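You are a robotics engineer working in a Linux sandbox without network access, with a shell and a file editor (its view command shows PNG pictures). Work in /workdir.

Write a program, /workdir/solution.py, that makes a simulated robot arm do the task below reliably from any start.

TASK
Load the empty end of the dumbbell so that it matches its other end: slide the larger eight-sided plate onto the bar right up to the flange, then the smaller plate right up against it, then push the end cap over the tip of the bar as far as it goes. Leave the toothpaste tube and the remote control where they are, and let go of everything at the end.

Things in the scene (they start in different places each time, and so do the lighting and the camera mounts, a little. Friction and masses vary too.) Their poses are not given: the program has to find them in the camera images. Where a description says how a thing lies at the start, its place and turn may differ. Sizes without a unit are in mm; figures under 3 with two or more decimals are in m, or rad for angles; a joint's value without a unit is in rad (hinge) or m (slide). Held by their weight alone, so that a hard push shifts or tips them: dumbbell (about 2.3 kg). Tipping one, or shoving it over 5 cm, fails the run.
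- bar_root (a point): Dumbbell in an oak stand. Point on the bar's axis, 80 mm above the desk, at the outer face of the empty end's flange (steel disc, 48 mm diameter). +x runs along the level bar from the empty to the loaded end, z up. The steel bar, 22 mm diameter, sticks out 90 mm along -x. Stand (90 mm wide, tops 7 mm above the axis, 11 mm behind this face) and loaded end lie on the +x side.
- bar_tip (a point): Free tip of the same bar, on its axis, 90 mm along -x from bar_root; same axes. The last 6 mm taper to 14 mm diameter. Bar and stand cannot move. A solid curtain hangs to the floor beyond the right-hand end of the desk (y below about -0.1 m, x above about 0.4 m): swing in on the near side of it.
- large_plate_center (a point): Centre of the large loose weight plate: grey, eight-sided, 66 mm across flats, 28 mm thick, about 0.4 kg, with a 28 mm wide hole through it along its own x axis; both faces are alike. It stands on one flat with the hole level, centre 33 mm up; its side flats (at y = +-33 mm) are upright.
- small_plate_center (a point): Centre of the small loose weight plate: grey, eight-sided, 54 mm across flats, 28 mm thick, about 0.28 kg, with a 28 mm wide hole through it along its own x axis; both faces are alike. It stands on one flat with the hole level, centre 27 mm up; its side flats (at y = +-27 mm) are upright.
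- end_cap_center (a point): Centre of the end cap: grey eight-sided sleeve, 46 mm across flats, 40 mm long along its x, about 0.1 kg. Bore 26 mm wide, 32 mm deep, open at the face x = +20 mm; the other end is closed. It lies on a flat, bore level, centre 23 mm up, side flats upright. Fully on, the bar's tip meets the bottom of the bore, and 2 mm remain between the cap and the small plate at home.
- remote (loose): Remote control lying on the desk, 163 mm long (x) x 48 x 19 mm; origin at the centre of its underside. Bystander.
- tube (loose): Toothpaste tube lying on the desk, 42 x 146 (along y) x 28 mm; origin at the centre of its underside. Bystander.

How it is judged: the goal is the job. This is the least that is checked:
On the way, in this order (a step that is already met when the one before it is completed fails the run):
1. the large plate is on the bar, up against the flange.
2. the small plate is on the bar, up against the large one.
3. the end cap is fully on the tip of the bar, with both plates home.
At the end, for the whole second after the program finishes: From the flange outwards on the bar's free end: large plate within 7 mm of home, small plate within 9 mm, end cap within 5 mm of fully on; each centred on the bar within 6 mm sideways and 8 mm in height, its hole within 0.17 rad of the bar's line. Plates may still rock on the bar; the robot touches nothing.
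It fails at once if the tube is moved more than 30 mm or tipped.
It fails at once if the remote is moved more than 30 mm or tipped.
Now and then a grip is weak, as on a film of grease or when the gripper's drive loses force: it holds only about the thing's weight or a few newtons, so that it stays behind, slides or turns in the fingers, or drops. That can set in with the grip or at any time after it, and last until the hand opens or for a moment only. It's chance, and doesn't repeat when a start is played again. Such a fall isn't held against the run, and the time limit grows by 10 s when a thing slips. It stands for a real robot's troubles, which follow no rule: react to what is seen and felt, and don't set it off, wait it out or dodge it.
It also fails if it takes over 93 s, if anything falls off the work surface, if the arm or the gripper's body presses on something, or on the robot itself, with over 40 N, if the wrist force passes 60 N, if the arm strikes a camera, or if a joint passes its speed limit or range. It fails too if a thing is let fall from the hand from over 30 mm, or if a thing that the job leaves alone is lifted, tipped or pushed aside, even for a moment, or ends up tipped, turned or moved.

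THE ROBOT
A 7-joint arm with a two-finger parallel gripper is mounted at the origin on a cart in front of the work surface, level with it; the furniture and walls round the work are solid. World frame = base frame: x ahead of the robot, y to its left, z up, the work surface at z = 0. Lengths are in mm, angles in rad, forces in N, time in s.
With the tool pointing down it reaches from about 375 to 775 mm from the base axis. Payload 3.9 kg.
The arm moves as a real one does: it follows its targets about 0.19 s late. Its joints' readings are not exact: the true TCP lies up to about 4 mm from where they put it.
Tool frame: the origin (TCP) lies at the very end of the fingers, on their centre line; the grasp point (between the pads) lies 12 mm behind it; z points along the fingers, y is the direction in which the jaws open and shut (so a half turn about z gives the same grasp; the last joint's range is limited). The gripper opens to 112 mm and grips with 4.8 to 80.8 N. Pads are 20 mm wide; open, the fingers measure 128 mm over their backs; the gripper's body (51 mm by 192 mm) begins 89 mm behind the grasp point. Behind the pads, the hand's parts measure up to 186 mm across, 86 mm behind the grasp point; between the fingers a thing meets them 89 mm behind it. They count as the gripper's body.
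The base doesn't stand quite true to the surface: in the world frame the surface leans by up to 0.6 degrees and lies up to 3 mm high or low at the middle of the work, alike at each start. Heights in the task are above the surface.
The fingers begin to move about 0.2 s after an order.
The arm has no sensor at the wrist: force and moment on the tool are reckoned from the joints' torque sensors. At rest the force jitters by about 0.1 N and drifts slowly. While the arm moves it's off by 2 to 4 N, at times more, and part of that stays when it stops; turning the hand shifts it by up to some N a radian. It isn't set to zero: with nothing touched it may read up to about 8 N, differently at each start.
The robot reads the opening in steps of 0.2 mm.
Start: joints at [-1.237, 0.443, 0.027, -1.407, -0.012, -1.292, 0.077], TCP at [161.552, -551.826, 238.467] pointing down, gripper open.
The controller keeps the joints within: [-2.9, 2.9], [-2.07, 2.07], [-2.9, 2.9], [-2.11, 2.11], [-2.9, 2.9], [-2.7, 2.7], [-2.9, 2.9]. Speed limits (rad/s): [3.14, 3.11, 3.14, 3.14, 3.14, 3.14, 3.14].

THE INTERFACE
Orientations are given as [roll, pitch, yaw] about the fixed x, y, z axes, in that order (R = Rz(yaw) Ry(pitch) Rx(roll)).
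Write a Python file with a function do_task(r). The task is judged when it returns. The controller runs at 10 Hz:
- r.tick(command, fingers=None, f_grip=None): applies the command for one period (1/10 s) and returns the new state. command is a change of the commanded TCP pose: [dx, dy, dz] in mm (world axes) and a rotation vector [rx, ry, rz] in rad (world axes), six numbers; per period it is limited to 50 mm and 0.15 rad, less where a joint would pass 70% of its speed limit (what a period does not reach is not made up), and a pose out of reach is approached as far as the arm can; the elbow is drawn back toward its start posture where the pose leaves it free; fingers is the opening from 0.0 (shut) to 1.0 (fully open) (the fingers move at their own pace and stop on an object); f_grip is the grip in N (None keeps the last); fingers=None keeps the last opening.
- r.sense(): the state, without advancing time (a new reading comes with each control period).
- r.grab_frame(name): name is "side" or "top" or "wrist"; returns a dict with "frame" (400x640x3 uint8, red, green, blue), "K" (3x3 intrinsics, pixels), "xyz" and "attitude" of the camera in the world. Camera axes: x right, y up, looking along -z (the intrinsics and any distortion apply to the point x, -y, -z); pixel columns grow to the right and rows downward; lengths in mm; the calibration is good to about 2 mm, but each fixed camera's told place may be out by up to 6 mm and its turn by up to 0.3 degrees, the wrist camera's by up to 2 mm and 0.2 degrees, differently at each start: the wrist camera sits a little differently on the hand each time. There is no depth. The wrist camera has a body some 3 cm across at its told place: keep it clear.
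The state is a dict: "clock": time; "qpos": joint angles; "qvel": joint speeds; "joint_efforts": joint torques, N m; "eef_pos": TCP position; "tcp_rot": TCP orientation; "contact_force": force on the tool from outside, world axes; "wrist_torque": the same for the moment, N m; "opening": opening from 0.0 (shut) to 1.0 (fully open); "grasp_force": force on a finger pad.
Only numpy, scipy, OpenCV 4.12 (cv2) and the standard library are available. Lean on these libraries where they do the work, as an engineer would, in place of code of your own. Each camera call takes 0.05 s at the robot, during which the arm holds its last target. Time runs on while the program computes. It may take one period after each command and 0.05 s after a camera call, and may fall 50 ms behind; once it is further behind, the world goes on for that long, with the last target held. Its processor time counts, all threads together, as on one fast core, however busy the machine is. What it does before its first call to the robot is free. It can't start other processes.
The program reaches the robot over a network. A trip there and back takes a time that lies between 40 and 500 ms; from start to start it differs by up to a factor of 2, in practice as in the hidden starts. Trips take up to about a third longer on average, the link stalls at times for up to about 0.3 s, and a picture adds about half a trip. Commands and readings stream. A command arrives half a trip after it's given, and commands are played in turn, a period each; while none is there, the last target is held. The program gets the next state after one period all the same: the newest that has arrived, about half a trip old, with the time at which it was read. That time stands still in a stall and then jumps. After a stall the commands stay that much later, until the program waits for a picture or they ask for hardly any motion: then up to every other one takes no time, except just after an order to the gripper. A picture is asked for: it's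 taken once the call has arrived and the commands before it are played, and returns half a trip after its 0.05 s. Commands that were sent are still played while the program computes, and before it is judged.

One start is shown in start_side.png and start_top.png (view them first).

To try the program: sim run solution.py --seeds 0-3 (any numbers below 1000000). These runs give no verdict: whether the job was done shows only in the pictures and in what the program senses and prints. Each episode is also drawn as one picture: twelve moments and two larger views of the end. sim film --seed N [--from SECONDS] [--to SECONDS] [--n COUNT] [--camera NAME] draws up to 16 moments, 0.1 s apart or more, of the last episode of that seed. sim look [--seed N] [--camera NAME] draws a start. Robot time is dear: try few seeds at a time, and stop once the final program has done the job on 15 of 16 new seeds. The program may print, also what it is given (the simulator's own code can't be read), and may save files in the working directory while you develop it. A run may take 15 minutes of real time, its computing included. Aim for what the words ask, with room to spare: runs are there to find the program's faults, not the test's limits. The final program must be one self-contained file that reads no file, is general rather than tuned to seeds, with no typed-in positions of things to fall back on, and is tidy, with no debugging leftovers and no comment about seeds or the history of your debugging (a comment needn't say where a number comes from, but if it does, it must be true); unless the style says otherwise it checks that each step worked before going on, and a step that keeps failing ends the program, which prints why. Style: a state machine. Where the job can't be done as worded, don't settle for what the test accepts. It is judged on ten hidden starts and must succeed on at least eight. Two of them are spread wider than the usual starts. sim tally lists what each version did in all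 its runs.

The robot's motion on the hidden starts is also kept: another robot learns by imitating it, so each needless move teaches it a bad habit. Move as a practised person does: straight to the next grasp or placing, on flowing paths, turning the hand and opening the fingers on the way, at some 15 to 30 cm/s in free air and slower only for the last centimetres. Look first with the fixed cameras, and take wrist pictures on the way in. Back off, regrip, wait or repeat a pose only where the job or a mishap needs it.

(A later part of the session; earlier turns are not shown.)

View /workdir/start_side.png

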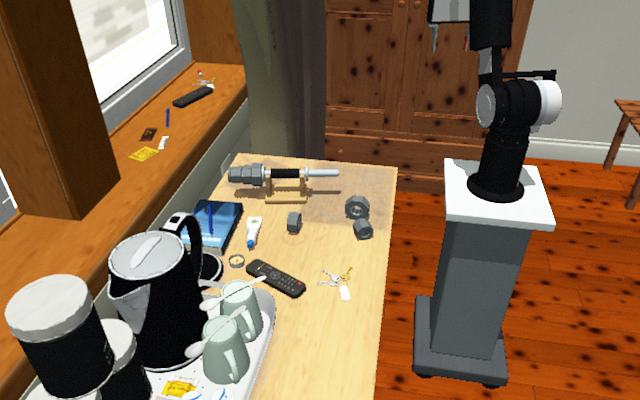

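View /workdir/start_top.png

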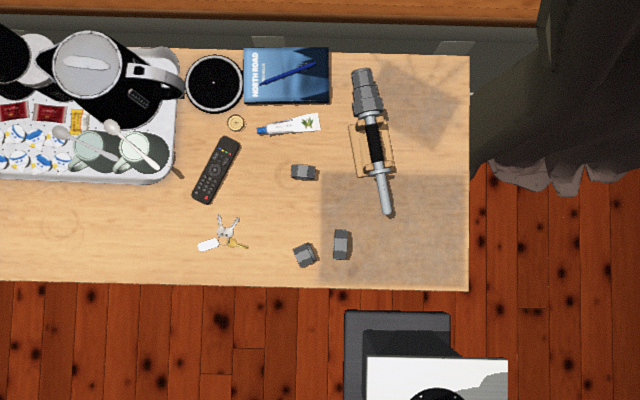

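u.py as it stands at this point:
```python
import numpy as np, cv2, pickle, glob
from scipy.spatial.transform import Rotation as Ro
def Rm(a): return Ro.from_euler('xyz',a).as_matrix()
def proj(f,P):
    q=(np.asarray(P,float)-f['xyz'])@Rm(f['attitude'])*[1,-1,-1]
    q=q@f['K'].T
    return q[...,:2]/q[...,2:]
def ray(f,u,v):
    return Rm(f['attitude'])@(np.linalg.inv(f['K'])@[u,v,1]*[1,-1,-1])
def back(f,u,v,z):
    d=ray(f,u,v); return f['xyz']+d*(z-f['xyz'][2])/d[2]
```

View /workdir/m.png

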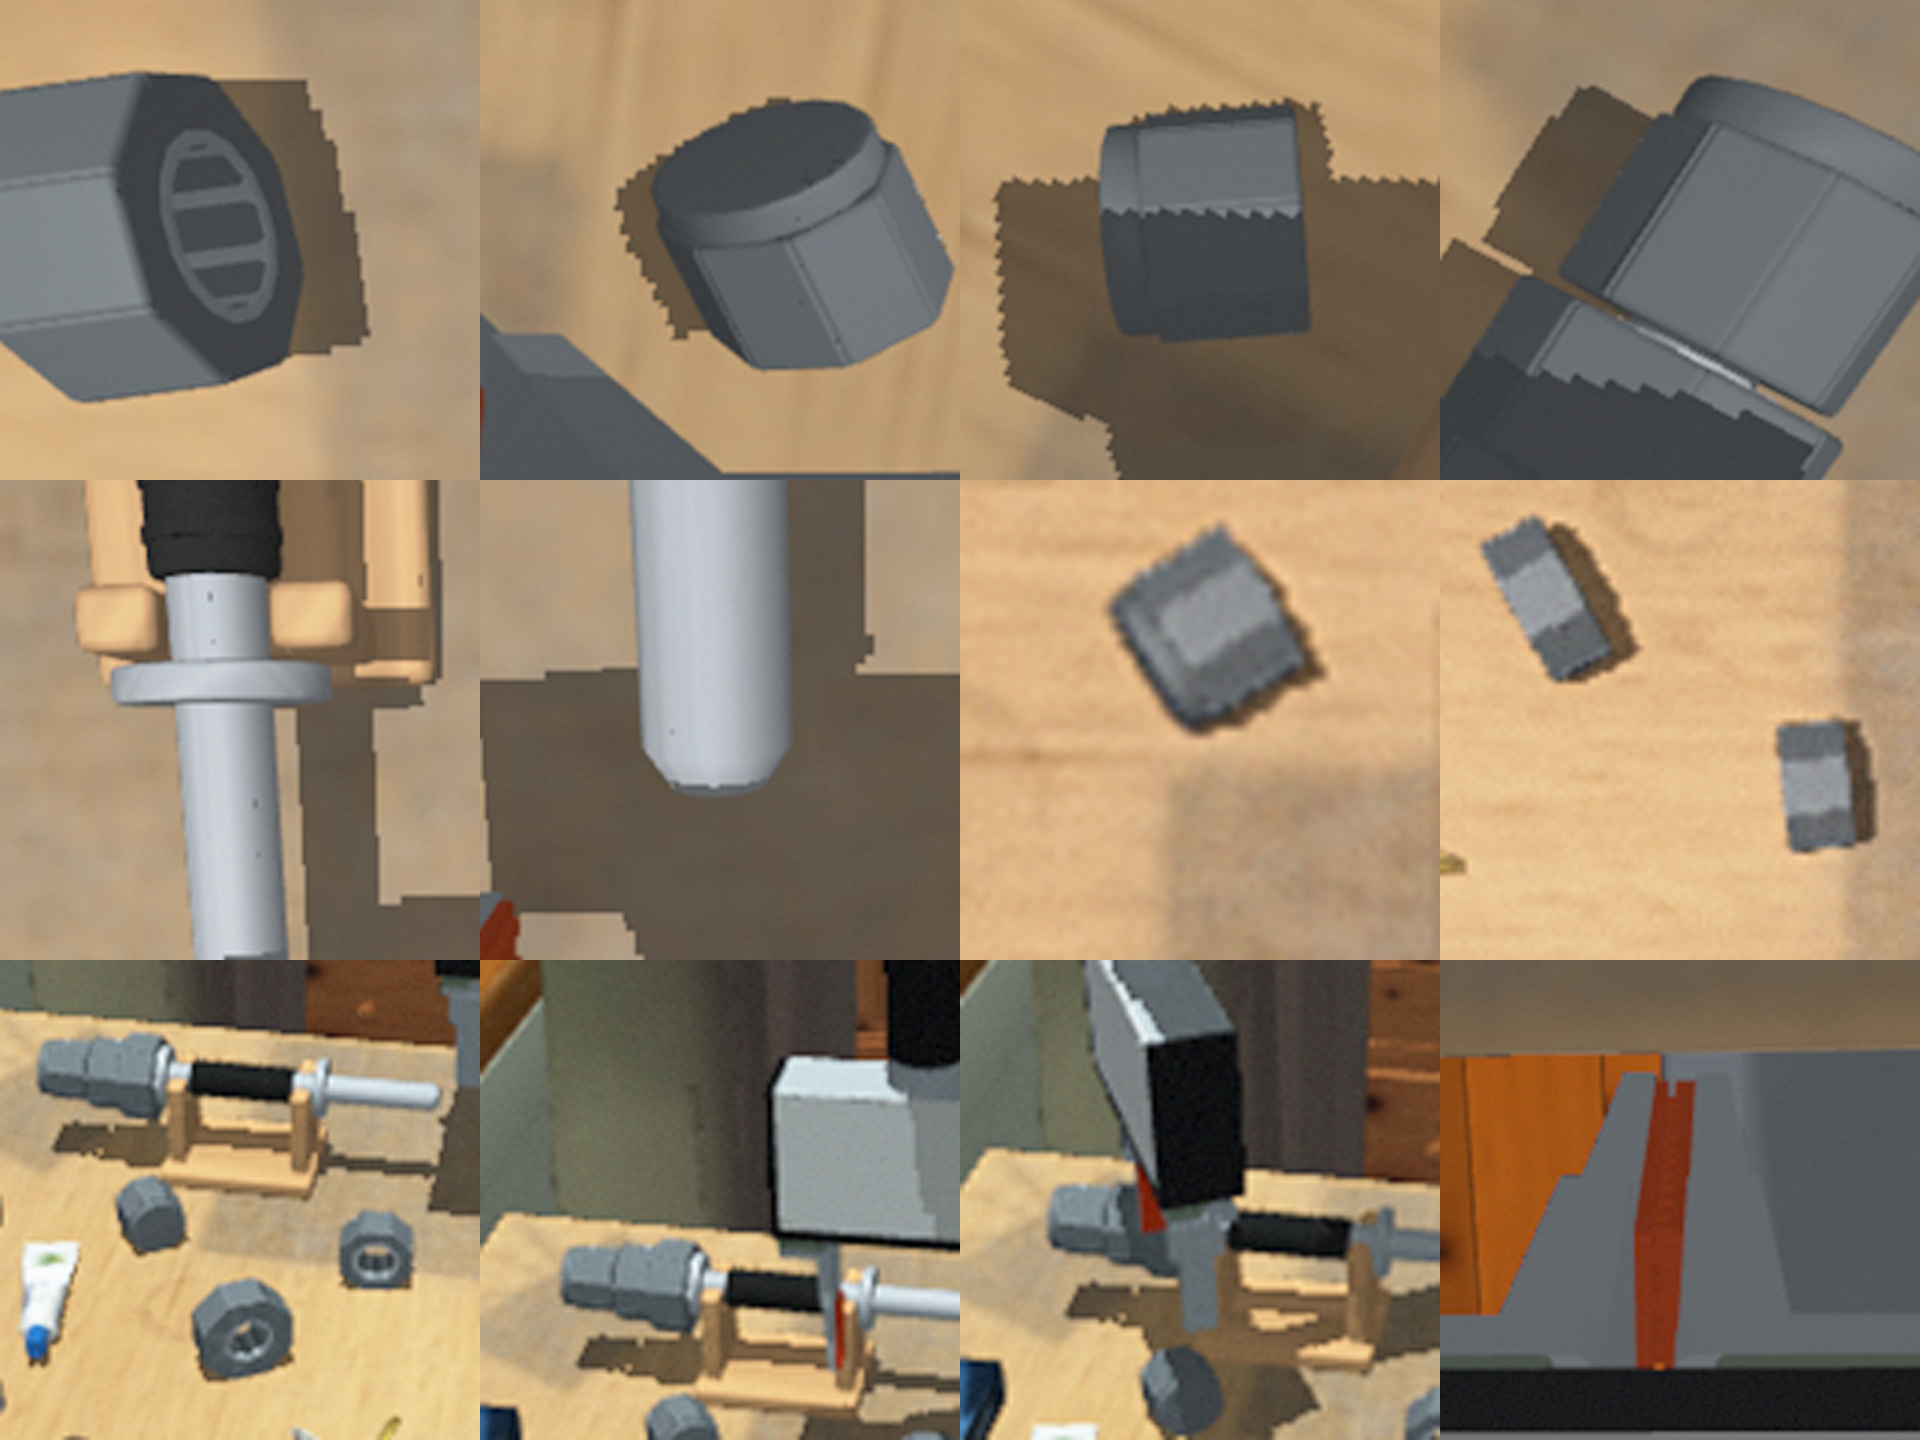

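```bash
cd /workdir; mkdir -p looks; time (for s in $(seq 0 79); do p=$(sim look --seed $s --camera top | sed 's/picture: //'); mv $p looks/top_$s.png; done); python3 -c "
import cv2,numpy as np
ims=[cv2.imread(f'looks/top_{i}.png')[10:300,170:500] for i in range(8,38)]
cv2.imwrite('m.png',np.vstack([np.hstack(ims[i:i+6]) for i in range(0,30,6)]))
o=[]
for im in ims[:12]:
    f=cv2.GaussianBlur(im.astype(np.float32),(0,0),.6); w=(f[...,2]-f[...,0])/(f[...,2]+f[...,0]+10)
    o.append(cv2.applyColorMap(np.clip((w+.15)/.4*255,0,255).astype(np.uint8),cv2.COLORMAP_JET))
cv2.imwrite('m2.png',np.vstack([np.hstack(o[i:i+6]) for i in range(0,12,6)]))
"
```

View /workdir/m.png

View /workdir/m2.png

```text

real	2m6.228s
user	0m2.230s
sys	0m0.604s
```

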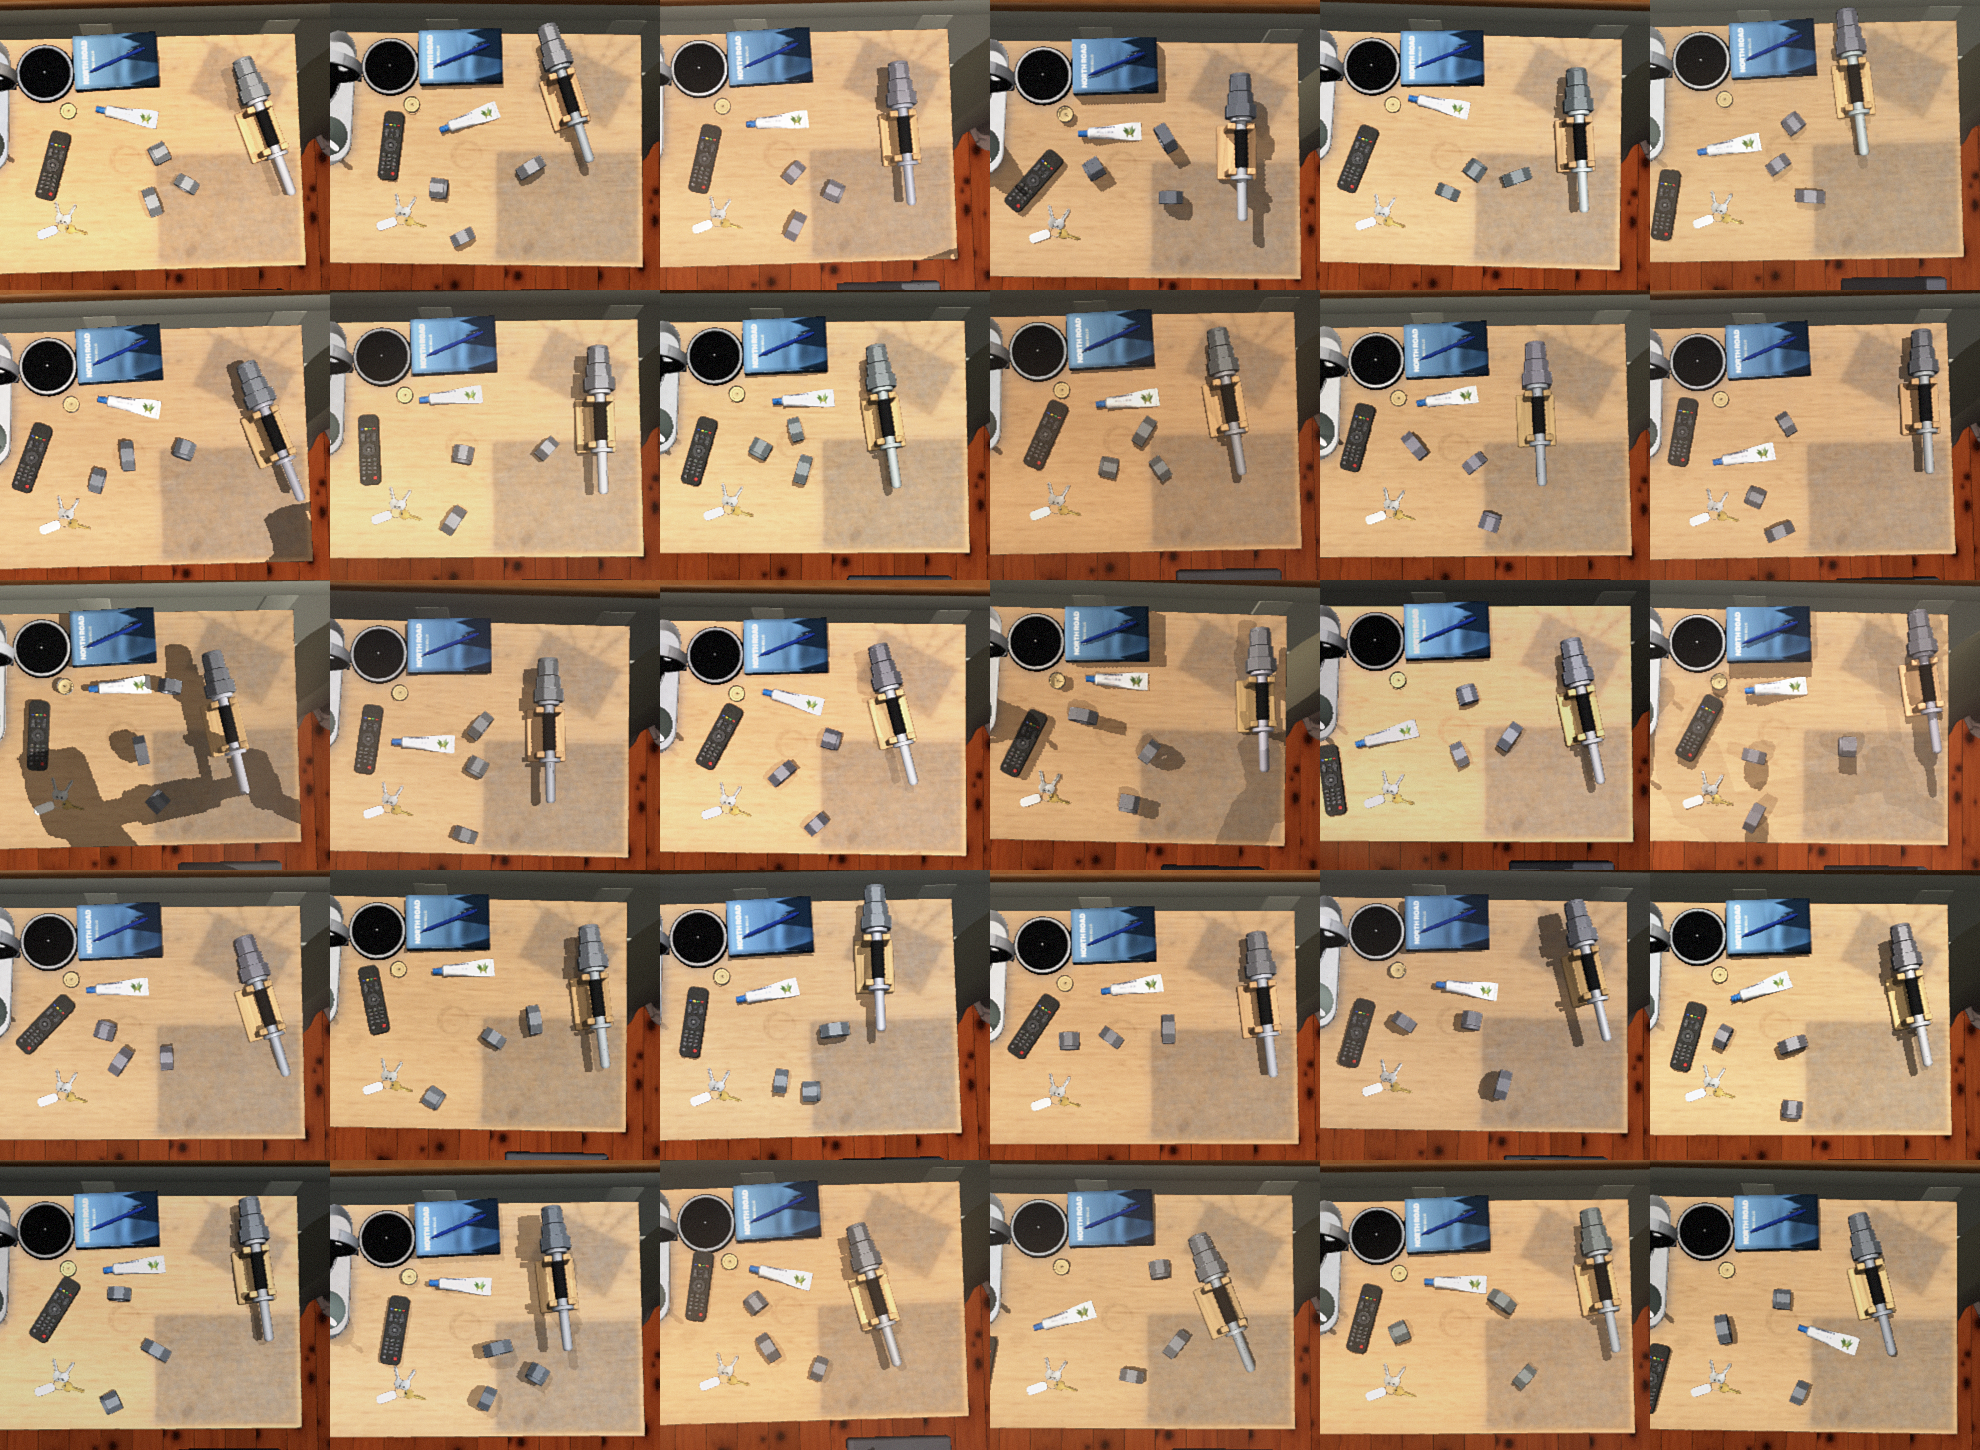

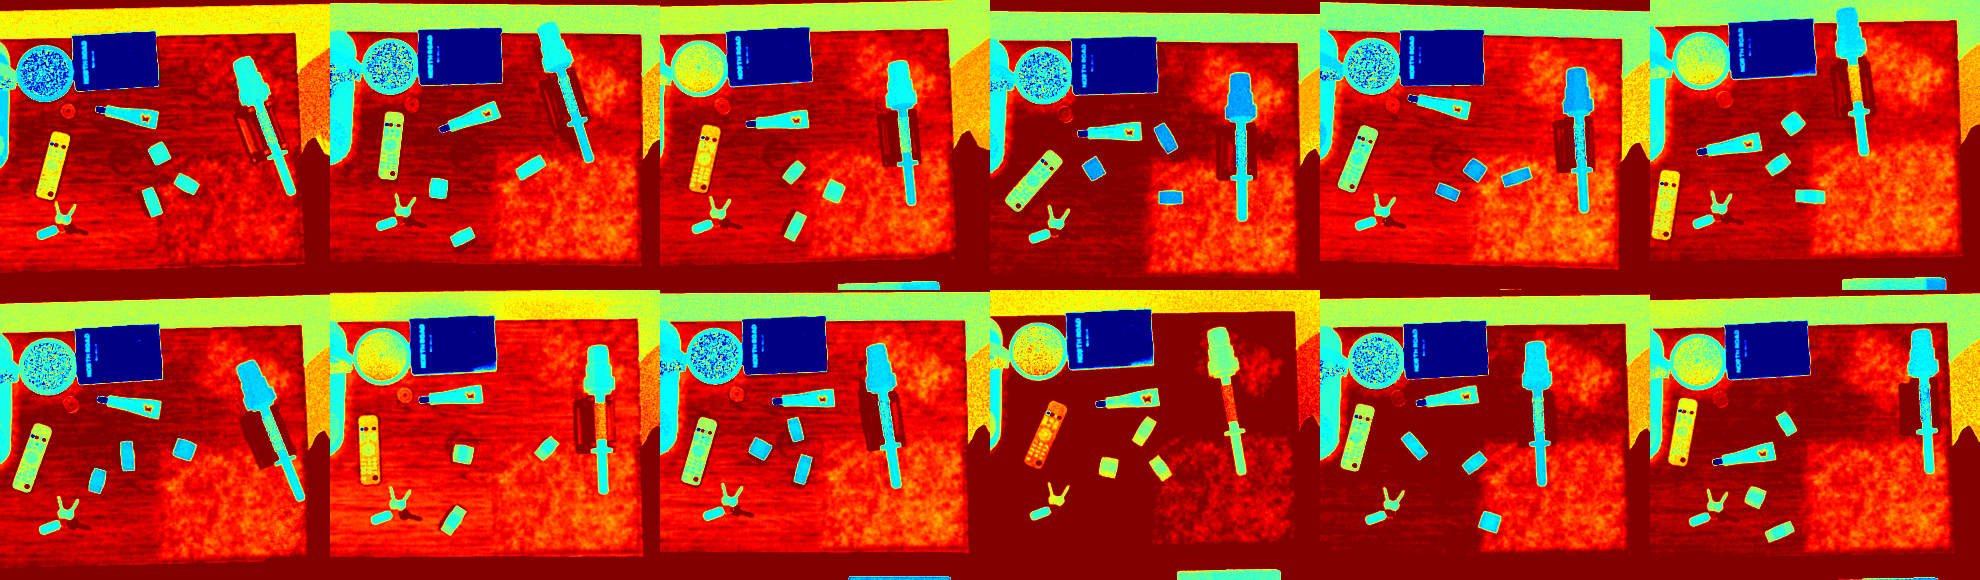

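```bash
cd /workdir; cat > part_vision.py <<'E'
"""Load the empty end of a dumbbell: large plate, small plate, end cap.

Things are found by fitting their outlines to the camera pictures, first in the top
view, then in wrist views taken on the way.  A state machine takes each part through
reach, grip, carry, thread and release, and fetches it again if it slips.
Lengths are in mm, angles in rad, forces in N, times in s.
"""
from dataclasses import dataclass

import cv2
import numpy as np
from scipy.optimize import least_squares, linear_sum_assignment
from scipy.spatial.transform import Rotation

cv2.setNumThreads(1)


# ---------------------------------------------------------------- geometry

def wrap(angle):
    return (angle + np.pi) % (2 * np.pi) - np.pi


def turned(yaw=0.0, pitch=0.0, roll=0.0):
    return Rotation.from_euler("xyz", [roll, pitch, yaw]).as_matrix()


@dataclass
class Pose:
    R: np.ndarray
    p: np.ndarray

    def __call__(self, points):
        return np.asarray(points, float) @ self.R.T + self.p

    def __matmul__(self, other):
        return Pose(self.R @ other.R, self(other.p))

    def inv(self):
        return Pose(self.R.T, -self.p @ self.R)

    def nudged(self, step):
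        """This pose after a shift and a rotation vector, both in its own axes."""
        return self @ Pose(cv2.Rodrigues(np.asarray(step[3:], float))[0], np.asarray(step[:3], float))

    @property
    def yaw(self):
        return np.arctan2(self.R[1, 0], self.R[0, 0])


def lathe(sides, profile):
    """Corners of a convex solid along x; profile lists (x, distance of the sides from the axis)."""
    angle = (np.arange(sides) + 0.5) * 2 * np.pi / sides
    stretch = 1 / np.cos(np.pi / sides) if sides <= 8 else 1.0
    return np.array([[x, r * stretch * np.cos(a), r * stretch * np.sin(a)] for x, r in profile for a in angle])


def prism(sides, x0, x1, r, bevel=0.7):
    return lathe(sides, [(x0, r - bevel), (x0 + bevel, r), (x1 - bevel, r), (x1, r - bevel)])


@dataclass
class Kind:
    name: str
    radius: float       # half the width across flats
    half: float         # half the length along the hole
    home: float         # x of the centre when loaded, from the flange's face
    play: float         # radial play on the bar
    solid: list         # convex pieces


LARGE = Kind("large plate", 33.0, 14.0, -14.0, 3.0, [prism(8, -14, 14, 33)])
SMALL = Kind("small plate", 27.0, 14.0, -42.0, 3.0, [prism(8, -14, 14, 27)])
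CAP = Kind("end cap", 23.0, 20.0, -78.0, 2.0, [prism(8, -12, 20, 23), prism(24, -20, -11, 23)])
KINDS = [LARGE, SMALL, CAP]

BAR_HEIGHT, BAR_LENGTH = 80.0, 90.0
FREE_END = [lathe(32, [(-BAR_LENGTH, 7), (6 - BAR_LENGTH, 11), (0, 11)]), prism(32, 0, 6, 24)]
HANDLE = [prism(16, 6, 134, 12.5)]
LOADED_END = [prism(16, 134, 140, 24), prism(8, 140, 168, 33), prism(8, 168, 196, 27), prism(8, 198, 238, 23)]
DUMBBELL = FREE_END + HANDLE + LOADED_END


# ---------------------------------------------------------------- vision

class View:
    """A camera picture with its calibration."""

    def __init__(self, shot):
        self.rgb = shot["frame"].astype(np.float32)
        self.K = np.asarray(shot["K"], float)
        self.eye = np.asarray(shot["xyz"], float)
        self.R = Rotation.from_euler("xyz", shot["attitude"]).as_matrix() * [1, -1, -1]

    def project(self, points):
        q = (points - self.eye) @ self.R @ self.K.T
        return q[..., :2] / q[..., 2:]

    def colours(self, uv):
        return cv2.remap(self.rgb, uv.astype(np.float32), None, cv2.INTER_LINEAR, borderMode=cv2.BORDER_REPLICATE)


def warmth(rgb):
    """High on wood, lit or shaded, and low on grey metal."""
    return (rgb[..., 0] - rgb[..., 2]) / (rgb[..., 0] + rgb[..., 2] + 10)


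def hull_of(uv):
    """Indices of the convex hull, and the outward normal of each of its sides."""
    index = cv2.convexHull(uv.astype(np.float32), returnPoints=False)[:, 0]
    side = uv[np.roll(index, -1)] - uv[index]
    length = np.linalg.norm(side, axis=1)
    return index, side[:, ::-1] * [1, -1] / length[:, None], length


def outline(view, solid, pose, spacing, screens=()):
    """Points of the solid's outline in its own axes, and the outward normals in the picture.

    screens are convex pieces, in world axes, in front of or behind which no outline shows.
    """
    pixels = [view.project(piece) for piece in [pose(piece) for piece in solid] + list(screens)]
    hulls = [hull_of(uv) for uv in pixels]
    points, normals = [], []
    for i, piece in enumerate(solid):
        index, normal, length = hulls[i]
        ends = np.cumsum(length)
        along = np.arange(spacing / 2, ends[-1], spacing)
        k = np.searchsorted(ends, along)
        back = ((ends[k] - along) / length[k])[:, None]
        point = piece[index[k]] * back + piece[np.roll(index, -1)[k]] * (1 - back)
        uv = view.project(pose(point))
        keep = np.all((uv > 3) & (uv < np.array(view.rgb.shape[1::-1]) - 4), axis=1)
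        for j, (other, out, _) in enumerate(hulls):
            if j != i:
                keep &= (uv @ out.T - np.sum(pixels[j][other] * out, axis=1)).max(axis=1) > 1.5
        points.append(point[keep])
        normals.append(normal[k][keep])
    return np.concatenate(points), np.concatenate(normals)


def find_edges(view, uv, normals, reach):
    """Distance along each normal to the step from grey to wood, and whether there is one."""
    steps = np.arange(-reach - 3, reach + 4)
    line = uv[:, None] + steps[:, None] * normals[:, None]
    across = normals[:, None, ::-1] * [1, -1]
    rgb = (view.colours(line) + view.colours(line + across) + view.colours(line - across)) / 3
    warm = warmth(rgb)
    pair = (warm[:, 1:] + warm[:, :-1]) / 2
    rise = pair[:, 4:-1] - pair[:, 1:-4]
    grey = pair[:, 1:-4] < 0.1
    best = np.argmax(np.minimum(rise, 0.25) * grey * (1 - 0.5 * (steps[3:-3] / (reach + 1)) ** 2), axis=1)
    row = np.arange(len(uv))
    found = (rise[row, best] > 0.07) & grey[row, best]
    # Red minus blue, in the background's own ratio, is blind to shadows and mixes linearly at the edge.
    near = rgb[row[:, None], best[:, None] + np.arange(7)]
    ratio = (near[:, 5:, 0].sum(axis=1) + 1) / (near[:, 5:, 2].sum(axis=1) + 1)
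    metal = near[..., 2] * ratio[:, None] - near[..., 0]
    share = np.clip(metal[:, 1:6] / np.maximum(metal[:, 1:2], 1), 0, 1)
    return steps[best + 3] - 2.5 + share.sum(axis=1), found


@dataclass
class Fit:
    pose: Pose
    match: float        # share of the visible outline that lies on an edge
    length: float       # of the visible outline, in pixels


def fit_outline(view, solid, prior, sigma, reaches, screens=(), spacing=3.0):
    """Move the solid from its prior pose until its outline lies on the picture's edges.

    sigma is the prior's spread: shifts along and turns about the solid's own axes, 0 for fixed.
    reaches gives the search distance, in pixels, of each round.
    """
    sigma = np.asarray(sigma, float)
    basis = np.diag(sigma)[sigma > 0]
    x = np.zeros(len(basis))
    for reach in reaches:
        pose = prior.nudged(x @ basis)
        points, normals = outline(view, solid, pose, spacing, screens)
        if len(points) < 12:
            return Fit(prior, 0.0, 0.0)
        uv = view.project(pose(points))
        offset, found = find_edges(view, uv, normals, reach)
        slope = np.stack([np.sum((view.project(prior.nudged((x + 0.01 * e) @ basis)(points)) - uv) * normals, axis=1)
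                          for e in np.eye(len(x))], axis=1) / 0.01
        scale = max(0.5, reach / 4)
        A = np.vstack([slope[found] / scale, np.eye(len(x))])
        b = np.r_[(offset + slope @ x)[found] / scale, np.zeros(len(x))]
        before, x = x, least_squares(lambda y: A @ y - b, x, lambda y: A.copy(), loss="cauchy", max_nfev=10).x
        miss = offset - slope @ (x - before)
    return Fit(prior.nudged(x @ basis), np.mean(found * np.exp(-0.5 * (miss / 0.8) ** 2)), len(points) * spacing)
E
cat > t1.py <<'E'
from part_vision import *
import pickle,time
from u import back
log,pics,top=pickle.load(open('data/p1.pkl','rb'))
def draw(im,v,solid,pose,k=1,c=(0,255,0)):
    P,n=outline(v,solid,pose,3); 
    for q in v.project(pose(P)): cv2.circle(im,(int(round((q[0]+.5)*k-.5)),int(round((q[1]+.5)*k-.5))),0,c,-1)
init={'bar':(FREE_END,Pose(turned(0.0),np.array([488,146,80.]))),'small':(SMALL.solid,Pose(turned(1.65),np.array([427,281,27.]))),
'large':(LARGE.solid,Pose(turned(-1.1),np.array([505,396,33.]))),'cap':(CAP.solid,Pose(turned(0.5-1.57),np.array([603,258,23.]))),'capflip':(CAP.solid,Pose(turned(0.5+1.57),np.array([603,258,23.]))),'cap90':(CAP.solid,Pose(turned(0.5),np.array([603,258,23.]))),'loaded':(LOADED_END,Pose(turned(0.0),np.array([488,146,80.])))}
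for nm,(sol,P) in init.items():
  for t,n,f,s,i in [('top','top',top,0,0)]+pics:
    if n=='side' or (n=='top' and t!='top'): continue
    v=View(f); t0=time.time()
    F=fit_outline(v,sol,P,[10,10,0 if n=='top' else 10,0,0,.2],(6,3,2) if n=='top' else (20,10,4,3),spacing=1.5 if n=='top' else 3)
    if F.match>.3: print(nm,t,F.pose.p.round(2),round(F.pose.yaw,3),round(F.match,2),F.length,round(time.time()-t0,3))
E
OMP_NUM_THREADS=1 python3 t1.py
```

```text
bar top [489.11 149.05  80.  ] 0.006 0.87 121.5 0.005
bar a [484.79 151.06  81.  ] 0.022 0.75 411 0.007
bar moving [484.85 151.03  81.08] 0.021 0.76 417 0.006
bar bar130 [485.12 151.3   80.69] 0.021 0.97 408 0.006
bar bar80 [484.64 151.39  78.9 ] 0.021 0.99 441 0.007
bar near [484.85 152.36  78.71] 0.018 0.98 165 0.006
bar moving [485.59 151.68  79.97] 0.02 0.71 480 0.007
bar moving [477.57 147.23  74.45] -0.251 0.57 60 0.005
bar lim [486.98 152.6   83.19] 0.016 0.77 453 0.006
small top [427.83 285.62  27.  ] 1.687 0.93 72.0 0.003
small a [421.05 289.81  23.84] 1.703 0.98 237 0.004
small moving [421.16 289.68  23.97] 1.701 0.97 243 0.005
small bar130 [422.04 289.5   24.64] 1.703 0.96 300 0.005
small bar80 [422.14 289.14  25.89] 1.702 0.97 273 0.005
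small near [422.59 292.83  21.05] 1.7 0.97 132 0.005
small moving [421.99 288.9   22.55] 1.702 0.93 261 0.005
small small [424.07 286.24  24.18] 1.704 0.97 237 0.005
small smalllow [424.3  286.38  24.88] 1.702 0.97 273 0.005
small moving [422.55 285.73  23.99] 1.701 0.97 228 0.005
small large [422.76 286.52  24.53] 1.698 0.91 258 0.005
small largelow [422.66 286.36  24.78] 1.699 0.89 300 0.006
small moving [372.48 274.84 -88.85] 1.688 0.68 174 0.006
small lim [424.43 287.11  25.47] 1.7 0.89 231 0.004
large top [506.34 399.97  33.  ] -1.038 0.88 84.0 0.003
large small [501.26 403.05  30.89] -1.041 0.99 201 0.005
large smalllow [501.5  403.08  31.46] -1.042 0.99 186 0.005
large moving [499.57 402.52  31.11] -1.04 0.94 297 0.005
large large [499.41 403.03  31.54] -1.038 0.96 285 0.005
large largelow [499.47 402.89  32.27] -1.038 0.95 330 0.005
large moving [498.76 402.46  32.13] -1.039 0.96 285 0.005
large cap [497.67 401.34  32.77] -1.041 0.97 321 0.005
large caplow [497.83 401.37  33.06] -1.041 0.92 240 0.006
large lim [501.9  403.72  31.24] -1.042 0.76 264 0.006
cap top [607.95 262.43  23.  ] -1.061 0.8 67.5 0.005
cap small [607.2  265.65  18.5 ] -0.993 0.97 249 0.006
cap smalllow [607.31 265.77  19.41] -0.991 0.95 285 0.006
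cap moving [604.53 265.47  19.61] -0.993 0.95 258 0.006
cap moving [603.29 265.82  20.69] -0.995 0.94 228 0.006
cap cap [601.75 264.58  19.8 ] -0.99 0.97 234 0.006
cap caplow [602.26 264.52  21.29] -0.993 0.95 270 0.007
cap lim [607.58 266.76  20.24] -1.003 0.51 210 0.005
capflip top [607.83 262.24  23.  ] 2.063 0.74 67.5 0.004
capflip small [607.07 265.44  19.19] 2.152 0.78 246 0.007
capflip smalllow [607.28 265.48  19.89] 2.156 0.75 291 0.006
capflip moving [604.53 265.39  20.3 ] 2.148 0.79 258 0.006
capflip moving [603.3  265.8   21.48] 2.145 0.82 228 0.006
capflip cap [601.74 264.5   19.53] 2.15 0.79 231 0.005
capflip caplow [602.3  264.42  21.19] 2.153 0.79 270 0.005
capflip lim [605.74 266.95  24.37] 2.128 0.42 216 0.006
cap90 top [608.97 259.1   23.  ] 0.527 0.63 69.0 0.005
cap90 small [607.29 264.38  17.98] 0.513 0.39 246 0.008
cap90 moving [601.03 269.54  37.59] 0.584 0.49 282 0.011
cap90 moving [605.08 266.13  49.3 ] 0.576 0.77 213 0.007
cap90 cap [604.85 263.85  26.17] 0.557 0.55 231 0.008
cap90 caplow [600.75 266.61  16.51] 0.601 0.49 261 0.009
cap90 lim [598.99 269.5   39.75] 0.422 0.38 222 0.006
loaded top [482.75 150.77  80.  ] -0.01 0.72 132.0 0.006
loaded cap [482.   148.41  75.14] 0.01 0.6 729 0.011
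loaded caplow [482.1  148.92  76.12] 0.008 0.51 801 0.011
```

```bash
cd /workdir; cat > t2.py <<'E'
from part_vision import *
import pickle,time
log,pics,top=pickle.load(open('data/p1.pkl','rb'))
W={}
for t,n,f,s,i in pics:
    if n=='wrist': W.setdefault(t,f)
def show(f,sol,pose,w=None):
    v=View(f); P,n=outline(v,sol,pose,2); uv=v.project(pose(P)); off,fd=find_edges(v,uv,n,3)
    lo=np.maximum(uv.min(0)-12,0).astype(int); w=int((uv.max(0)-lo).max()+12); k=640/w
    im=cv2.warpAffine(f['frame'][...,::-1],np.array([[k,0,-lo[0]*k],[0,k,-lo[1]*k]]),(640,640),flags=cv2.INTER_CUBIC)
    for q,o,nn,ok in zip(uv,off,n,fd):
        a=(q-lo)*k; cv2.circle(im,tuple(a.round().astype(int).tolist()),1,(0,255,0) if ok else (255,0,0),-1)
        if ok: cv2.line(im,tuple(a.round().astype(int).tolist()),tuple((a+nn*o*k*5).round().astype(int).tolist()),(0,0,255))
    return im
if __name__=='__main__':
  o=[]
  for t,sol,P in [('a',FREE_END,Pose(turned(0.0),np.array([488,146,80.]))),('bar80',FREE_END,Pose(turned(0.0),np.array([485,151,80.]))),('caplow',LOADED_END,Pose(turned(0.0),np.array([485,151,80.]))),('smalllow',SMALL.solid,Pose(turned(1.7),np.array([424,286,25.]))),('largelow',LARGE.solid,Pose(turned(-1.04),np.array([500,402,33.]))),('smalllow',CAP.solid,Pose(turned(-1),np.array([607,265,21.])))]:
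    F=fit_outline(View(W[t]),sol,P,[10,10,10,0,0,.2],(20,10,4,3)); o.append(show(W[t],sol,F.pose))
  cv2.imwrite('m.png',np.vstack([np.hstack(o[:3]),np.hstack(o[3:])]))
E
python3 t2.py
```

View /workdir/m.png

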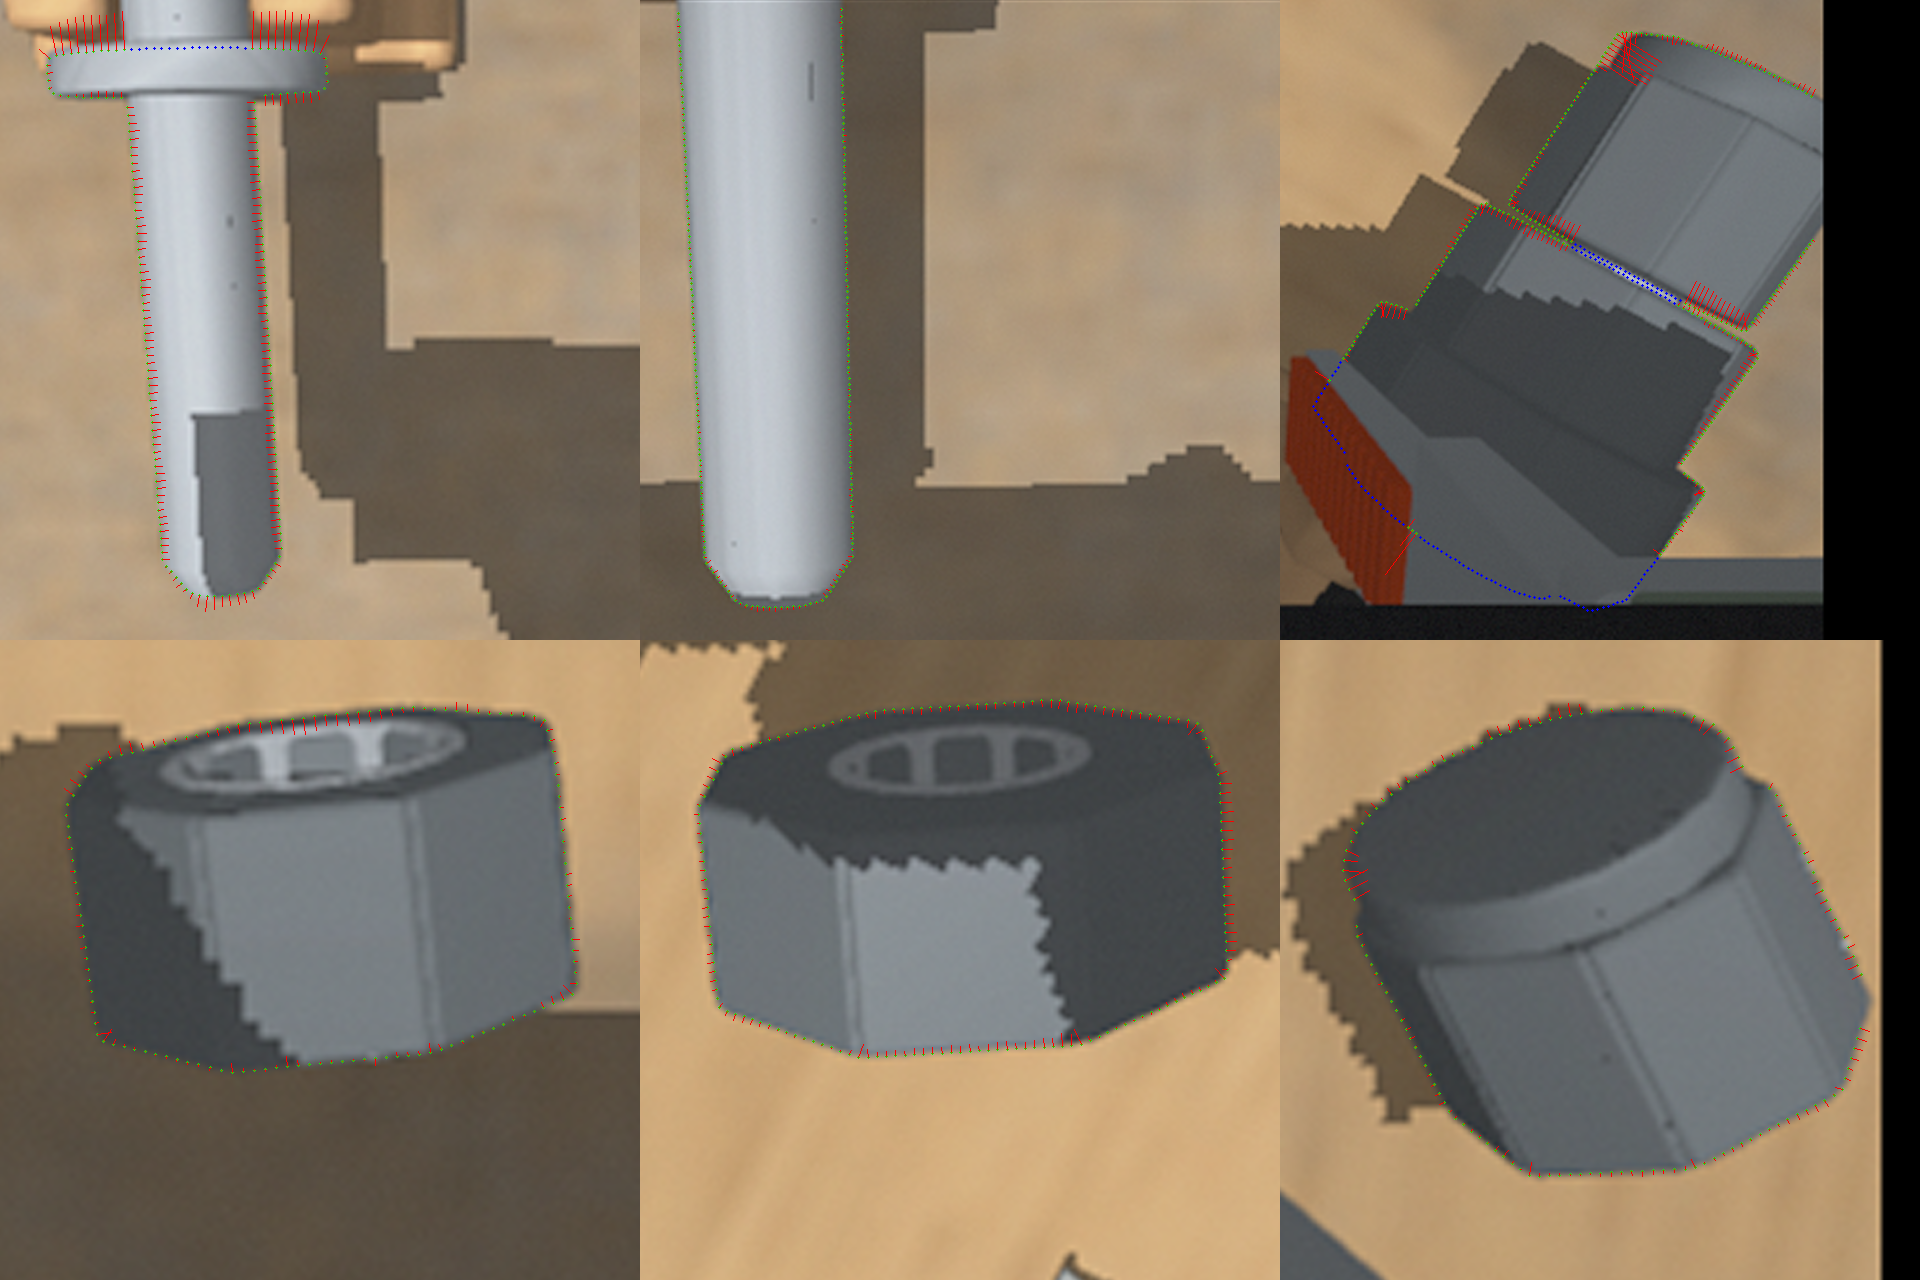

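```bash
cd /workdir; cat > t3.py <<'E'
from part_vision import *
import part_vision as pv
import pickle,time
log,pics,top=pickle.load(open('data/p1.pkl','rb'))
V=[(t,View(f)) for t,n,f,s,i in pics if n=='wrist']
def octa(x0,x1,r,bev,cut):
    out=[]
    for x,rr in [(x0,r-bev),(x0+bev,r),(x1-bev,r),(x1,r-bev)]:
        h=rr*np.tan(np.pi/8)-cut
        for a in np.arange(8)*np.pi/4:
            for s in(-1,1): out.append([x,rr*np.cos(a)-s*h*np.sin(a),rr*np.sin(a)+s*h*np.cos(a)])
    return np.array(out)
fe=pv.find_edges
def run(b,bev,cut,fl,verbose=False,which=None):
    def f2(*a):
        o,f=fe(*a); return o+b,f
    pv.find_edges=f2
    init={'bar':([lathe(32, [(-90, 7), (-84, 11), (0, 11)]), prism(32, 0, fl, 24,bev)],Pose(turned(0.02),np.array([485,151,80.]))),'small':([octa(-14,14,27,bev,cut)],Pose(turned(1.7),np.array([422,288,25.]))),
'large':([octa(-14,14,33,bev,cut)],Pose(turned(-1.04),np.array([500,402,32.]))),'cap':([octa(-12,20,23,bev,cut),prism(24,-20,-11,23,bev)],Pose(turned(-.99),np.array([604,265,21.])))}
    res=[]
    for nm,(sol,P) in init.items():
        zs=[];ms=[];ds=[]
        for t,v in V:
            uv=v.project(P.p)
            if t=='lim' or not(0<uv[0]<640 and -200<uv[1]<300): continue
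            F=fit_outline(v,sol,P,[10,10,20,0,0,.2],(10,4,3,3),spacing=2)
            if F.match>.7 and F.length>200:
                pts,n=outline(v,sol,F.pose,2); o,f=f2(v,v.project(F.pose(pts)),n,3)
                zs.append(F.pose.p[2]-{'bar':80,'small':27,'large':33,'cap':23}[nm]); ms.append(np.sqrt(np.mean(np.minimum(o[f]**2,.5)))); ds.append(v.eye[2]-F.pose.p[2])
        res.append(f'{nm} {np.mean(zs):.1f}±{np.std(zs):.2f} r{np.mean(ms):.3f}')
        if verbose: print(nm,np.round(zs,1),np.round(ds))
    print(b,bev,cut,fl,' | '.join(res))
for b in (0,.15,.3,.45):
  for bev,cut in ((.7,.01),(.7,.7),(1,.01),(1,.7),(1.3,.01),(1.3,1)):
    run(b,bev,cut,7)
for fl in (7,7.5,8): run(.3,1,.5,fl,True)
E
OMP_NUM_THREADS=1 python3 t3.py
```

```text
0 0.7 0.01 7 bar 0.3±0.76 r0.297 | small -2.7±0.82 r0.248 | large -1.0±0.78 r0.220 | cap -3.1±0.88 r0.235
0 0.7 0.7 7 bar 0.3±0.76 r0.297 | small -2.1±1.00 r0.225 | large -0.6±0.83 r0.236 | cap -2.5±0.92 r0.252
0 1 0.01 7 bar 0.4±0.80 r0.300 | small -1.9±0.77 r0.260 | large -0.3±0.89 r0.210 | cap -2.4±0.58 r0.241
0 1 0.7 7 bar 0.4±0.80 r0.300 | small -1.3±0.80 r0.221 | large 0.4±0.85 r0.217 | cap -1.8±0.60 r0.233
0 1.3 0.01 7 bar 0.4±0.86 r0.307 | small -1.1±0.88 r0.301 | large 0.7±0.94 r0.250 | cap -1.6±0.50 r0.264
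0 1.3 1 7 bar 0.4±0.86 r0.307 | small -0.1±0.81 r0.237 | large 1.3±0.98 r0.212 | cap -0.7±0.49 r0.238
0.15 0.7 0.01 7 bar 1.2±0.66 r0.244 | small -1.5±0.62 r0.249 | large -0.1±0.62 r0.210 | cap -1.9±0.92 r0.237
0.15 0.7 0.7 7 bar 1.2±0.66 r0.244 | small -0.9±0.84 r0.221 | large 0.5±0.69 r0.219 | cap -1.3±0.93 r0.253
0.15 1 0.01 7 bar 1.2±0.70 r0.249 | small -0.7±0.65 r0.260 | large 0.7±0.73 r0.199 | cap -1.2±0.56 r0.243
0.15 1 0.7 7 bar 1.2±0.70 r0.249 | small -0.1±0.67 r0.217 | large 1.2±0.76 r0.185 | cap -0.6±0.57 r0.233
0.15 1.3 0.01 7 bar 1.2±0.80 r0.254 | small 0.1±0.84 r0.303 | large 1.4±1.00 r0.223 | cap -0.4±0.39 r0.263
0.15 1.3 1 7 bar 1.2±0.80 r0.254 | small 1.0±0.77 r0.238 | large 2.2±0.88 r0.199 | cap 0.5±0.37 r0.237
0.3 0.7 0.01 7 bar 2.0±0.62 r0.213 | small -0.3±0.53 r0.248 | large 0.9±0.45 r0.195 | cap -0.7±0.96 r0.237
0.3 0.7 0.7 7 bar 2.0±0.62 r0.213 | small 0.3±0.78 r0.219 | large 1.4±0.56 r0.206 | cap -0.1±1.01 r0.255
0.3 1 0.01 7 bar 2.1±0.67 r0.221 | small 0.5±0.63 r0.262 | large 1.7±0.64 r0.190 | cap 0.0±0.58 r0.240
0.3 1 0.7 7 bar 2.1±0.67 r0.221 | small 1.1±0.65 r0.217 | large 2.1±0.66 r0.173 | cap 0.6±0.60 r0.234
0.3 1.3 0.01 7 bar 2.1±0.76 r0.235 | small 1.3±0.91 r0.306 | large 2.3±0.90 r0.223 | cap 0.8±0.33 r0.260
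0.3 1.3 1 7 bar 2.1±0.76 r0.235 | small 2.2±0.80 r0.236 | large 3.2±0.81 r0.188 | cap 1.6±0.29 r0.235
0.45 0.7 0.01 7 bar 2.9±0.65 r0.214 | small 0.9±0.59 r0.252 | large 2.0±0.36 r0.193 | cap 0.5±1.05 r0.241
0.45 0.7 0.7 7 bar 2.9±0.65 r0.214 | small 1.5±0.80 r0.224 | large 2.4±0.48 r0.207 | cap 1.1±1.08 r0.257
0.45 1 0.01 7 bar 2.9±0.73 r0.225 | small 1.7±0.76 r0.266 | large 2.7±0.55 r0.194 | cap 1.2±0.68 r0.241
0.45 1 0.7 7 bar 2.9±0.73 r0.225 | small 2.3±0.77 r0.221 | large 3.1±0.55 r0.174 | cap 1.8±0.69 r0.235
0.45 1.3 0.01 7 bar 3.0±0.82 r0.237 | small 2.5±1.05 r0.307 | large 3.5±0.85 r0.230 | cap 2.0±0.36 r0.261
0.45 1.3 1 7 bar 3.0±0.82 r0.237 | small 3.4±0.94 r0.242 | large 4.0±0.75 r0.175 | cap 2.8±0.35 r0.235
bar [2.9 2.8 1.5 1.3 1.8] [308. 301. 240. 190. 259.]
small [ 1.4  1.4  0.8  1.  -0.8  0.8  1.   1.3  1.4  0.9] [363. 356. 293. 244. 315. 314. 273. 318. 310. 271.]
large [1.3 1.2 1.7 1.8 2.4 3.1 2.4] [308. 312. 304. 264. 308. 306. 266.]
cap [-0.3 -0.2  0.2  0.8  0.7  1.4] [319. 278. 323. 319. 318. 277.]
0.3 1 0.5 7 bar 2.1±0.67 r0.221 | small 0.9±0.61 r0.229 | large 2.0±0.64 r0.177 | cap 0.4±0.59 r0.231
bar [1.9 1.9 1.5 1.3 0.9] [309. 302. 240. 190. 260.]
small [ 1.4  1.4  0.8  1.  -0.8  0.8  1.   1.3  1.4  0.9] [363. 356. 293. 244. 315. 314. 273. 318. 310. 271.]
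large [1.3 1.2 1.7 1.8 2.4 3.1 2.4] [308. 312. 304. 264. 308. 306. 266.]
cap [-0.3 -0.2  0.2  0.8  0.7  1.4] [319. 278. 323. 319. 318. 277.]
0.3 1 0.5 7.5 bar 1.5±0.37 r0.153 | small 0.9±0.61 r0.229 | large 2.0±0.64 r0.177 | cap 0.4±0.59 r0.231
bar [0.9 0.9 1.5 1.3 0.1] [310. 303. 240. 190. 261.]
small [ 1.4  1.4  0.8  1.  -0.8  0.8  1.   1.3  1.4  0.9] [363. 356. 293. 244. 315. 314. 273. 318. 310. 271.]
large [1.3 1.2 1.7 1.8 2.4 3.1 2.4] [308. 312. 304. 264. 308. 306. 266.]
cap [-0.3 -0.2  0.2  0.8  0.7  1.4] [319. 278. 323. 319. 318. 277.]
0.3 1 0.5 8 bar 1.0±0.46 r0.135 | small 0.9±0.61 r0.229 | large 2.0±0.64 r0.177 | cap 0.4±0.59 r0.231
```

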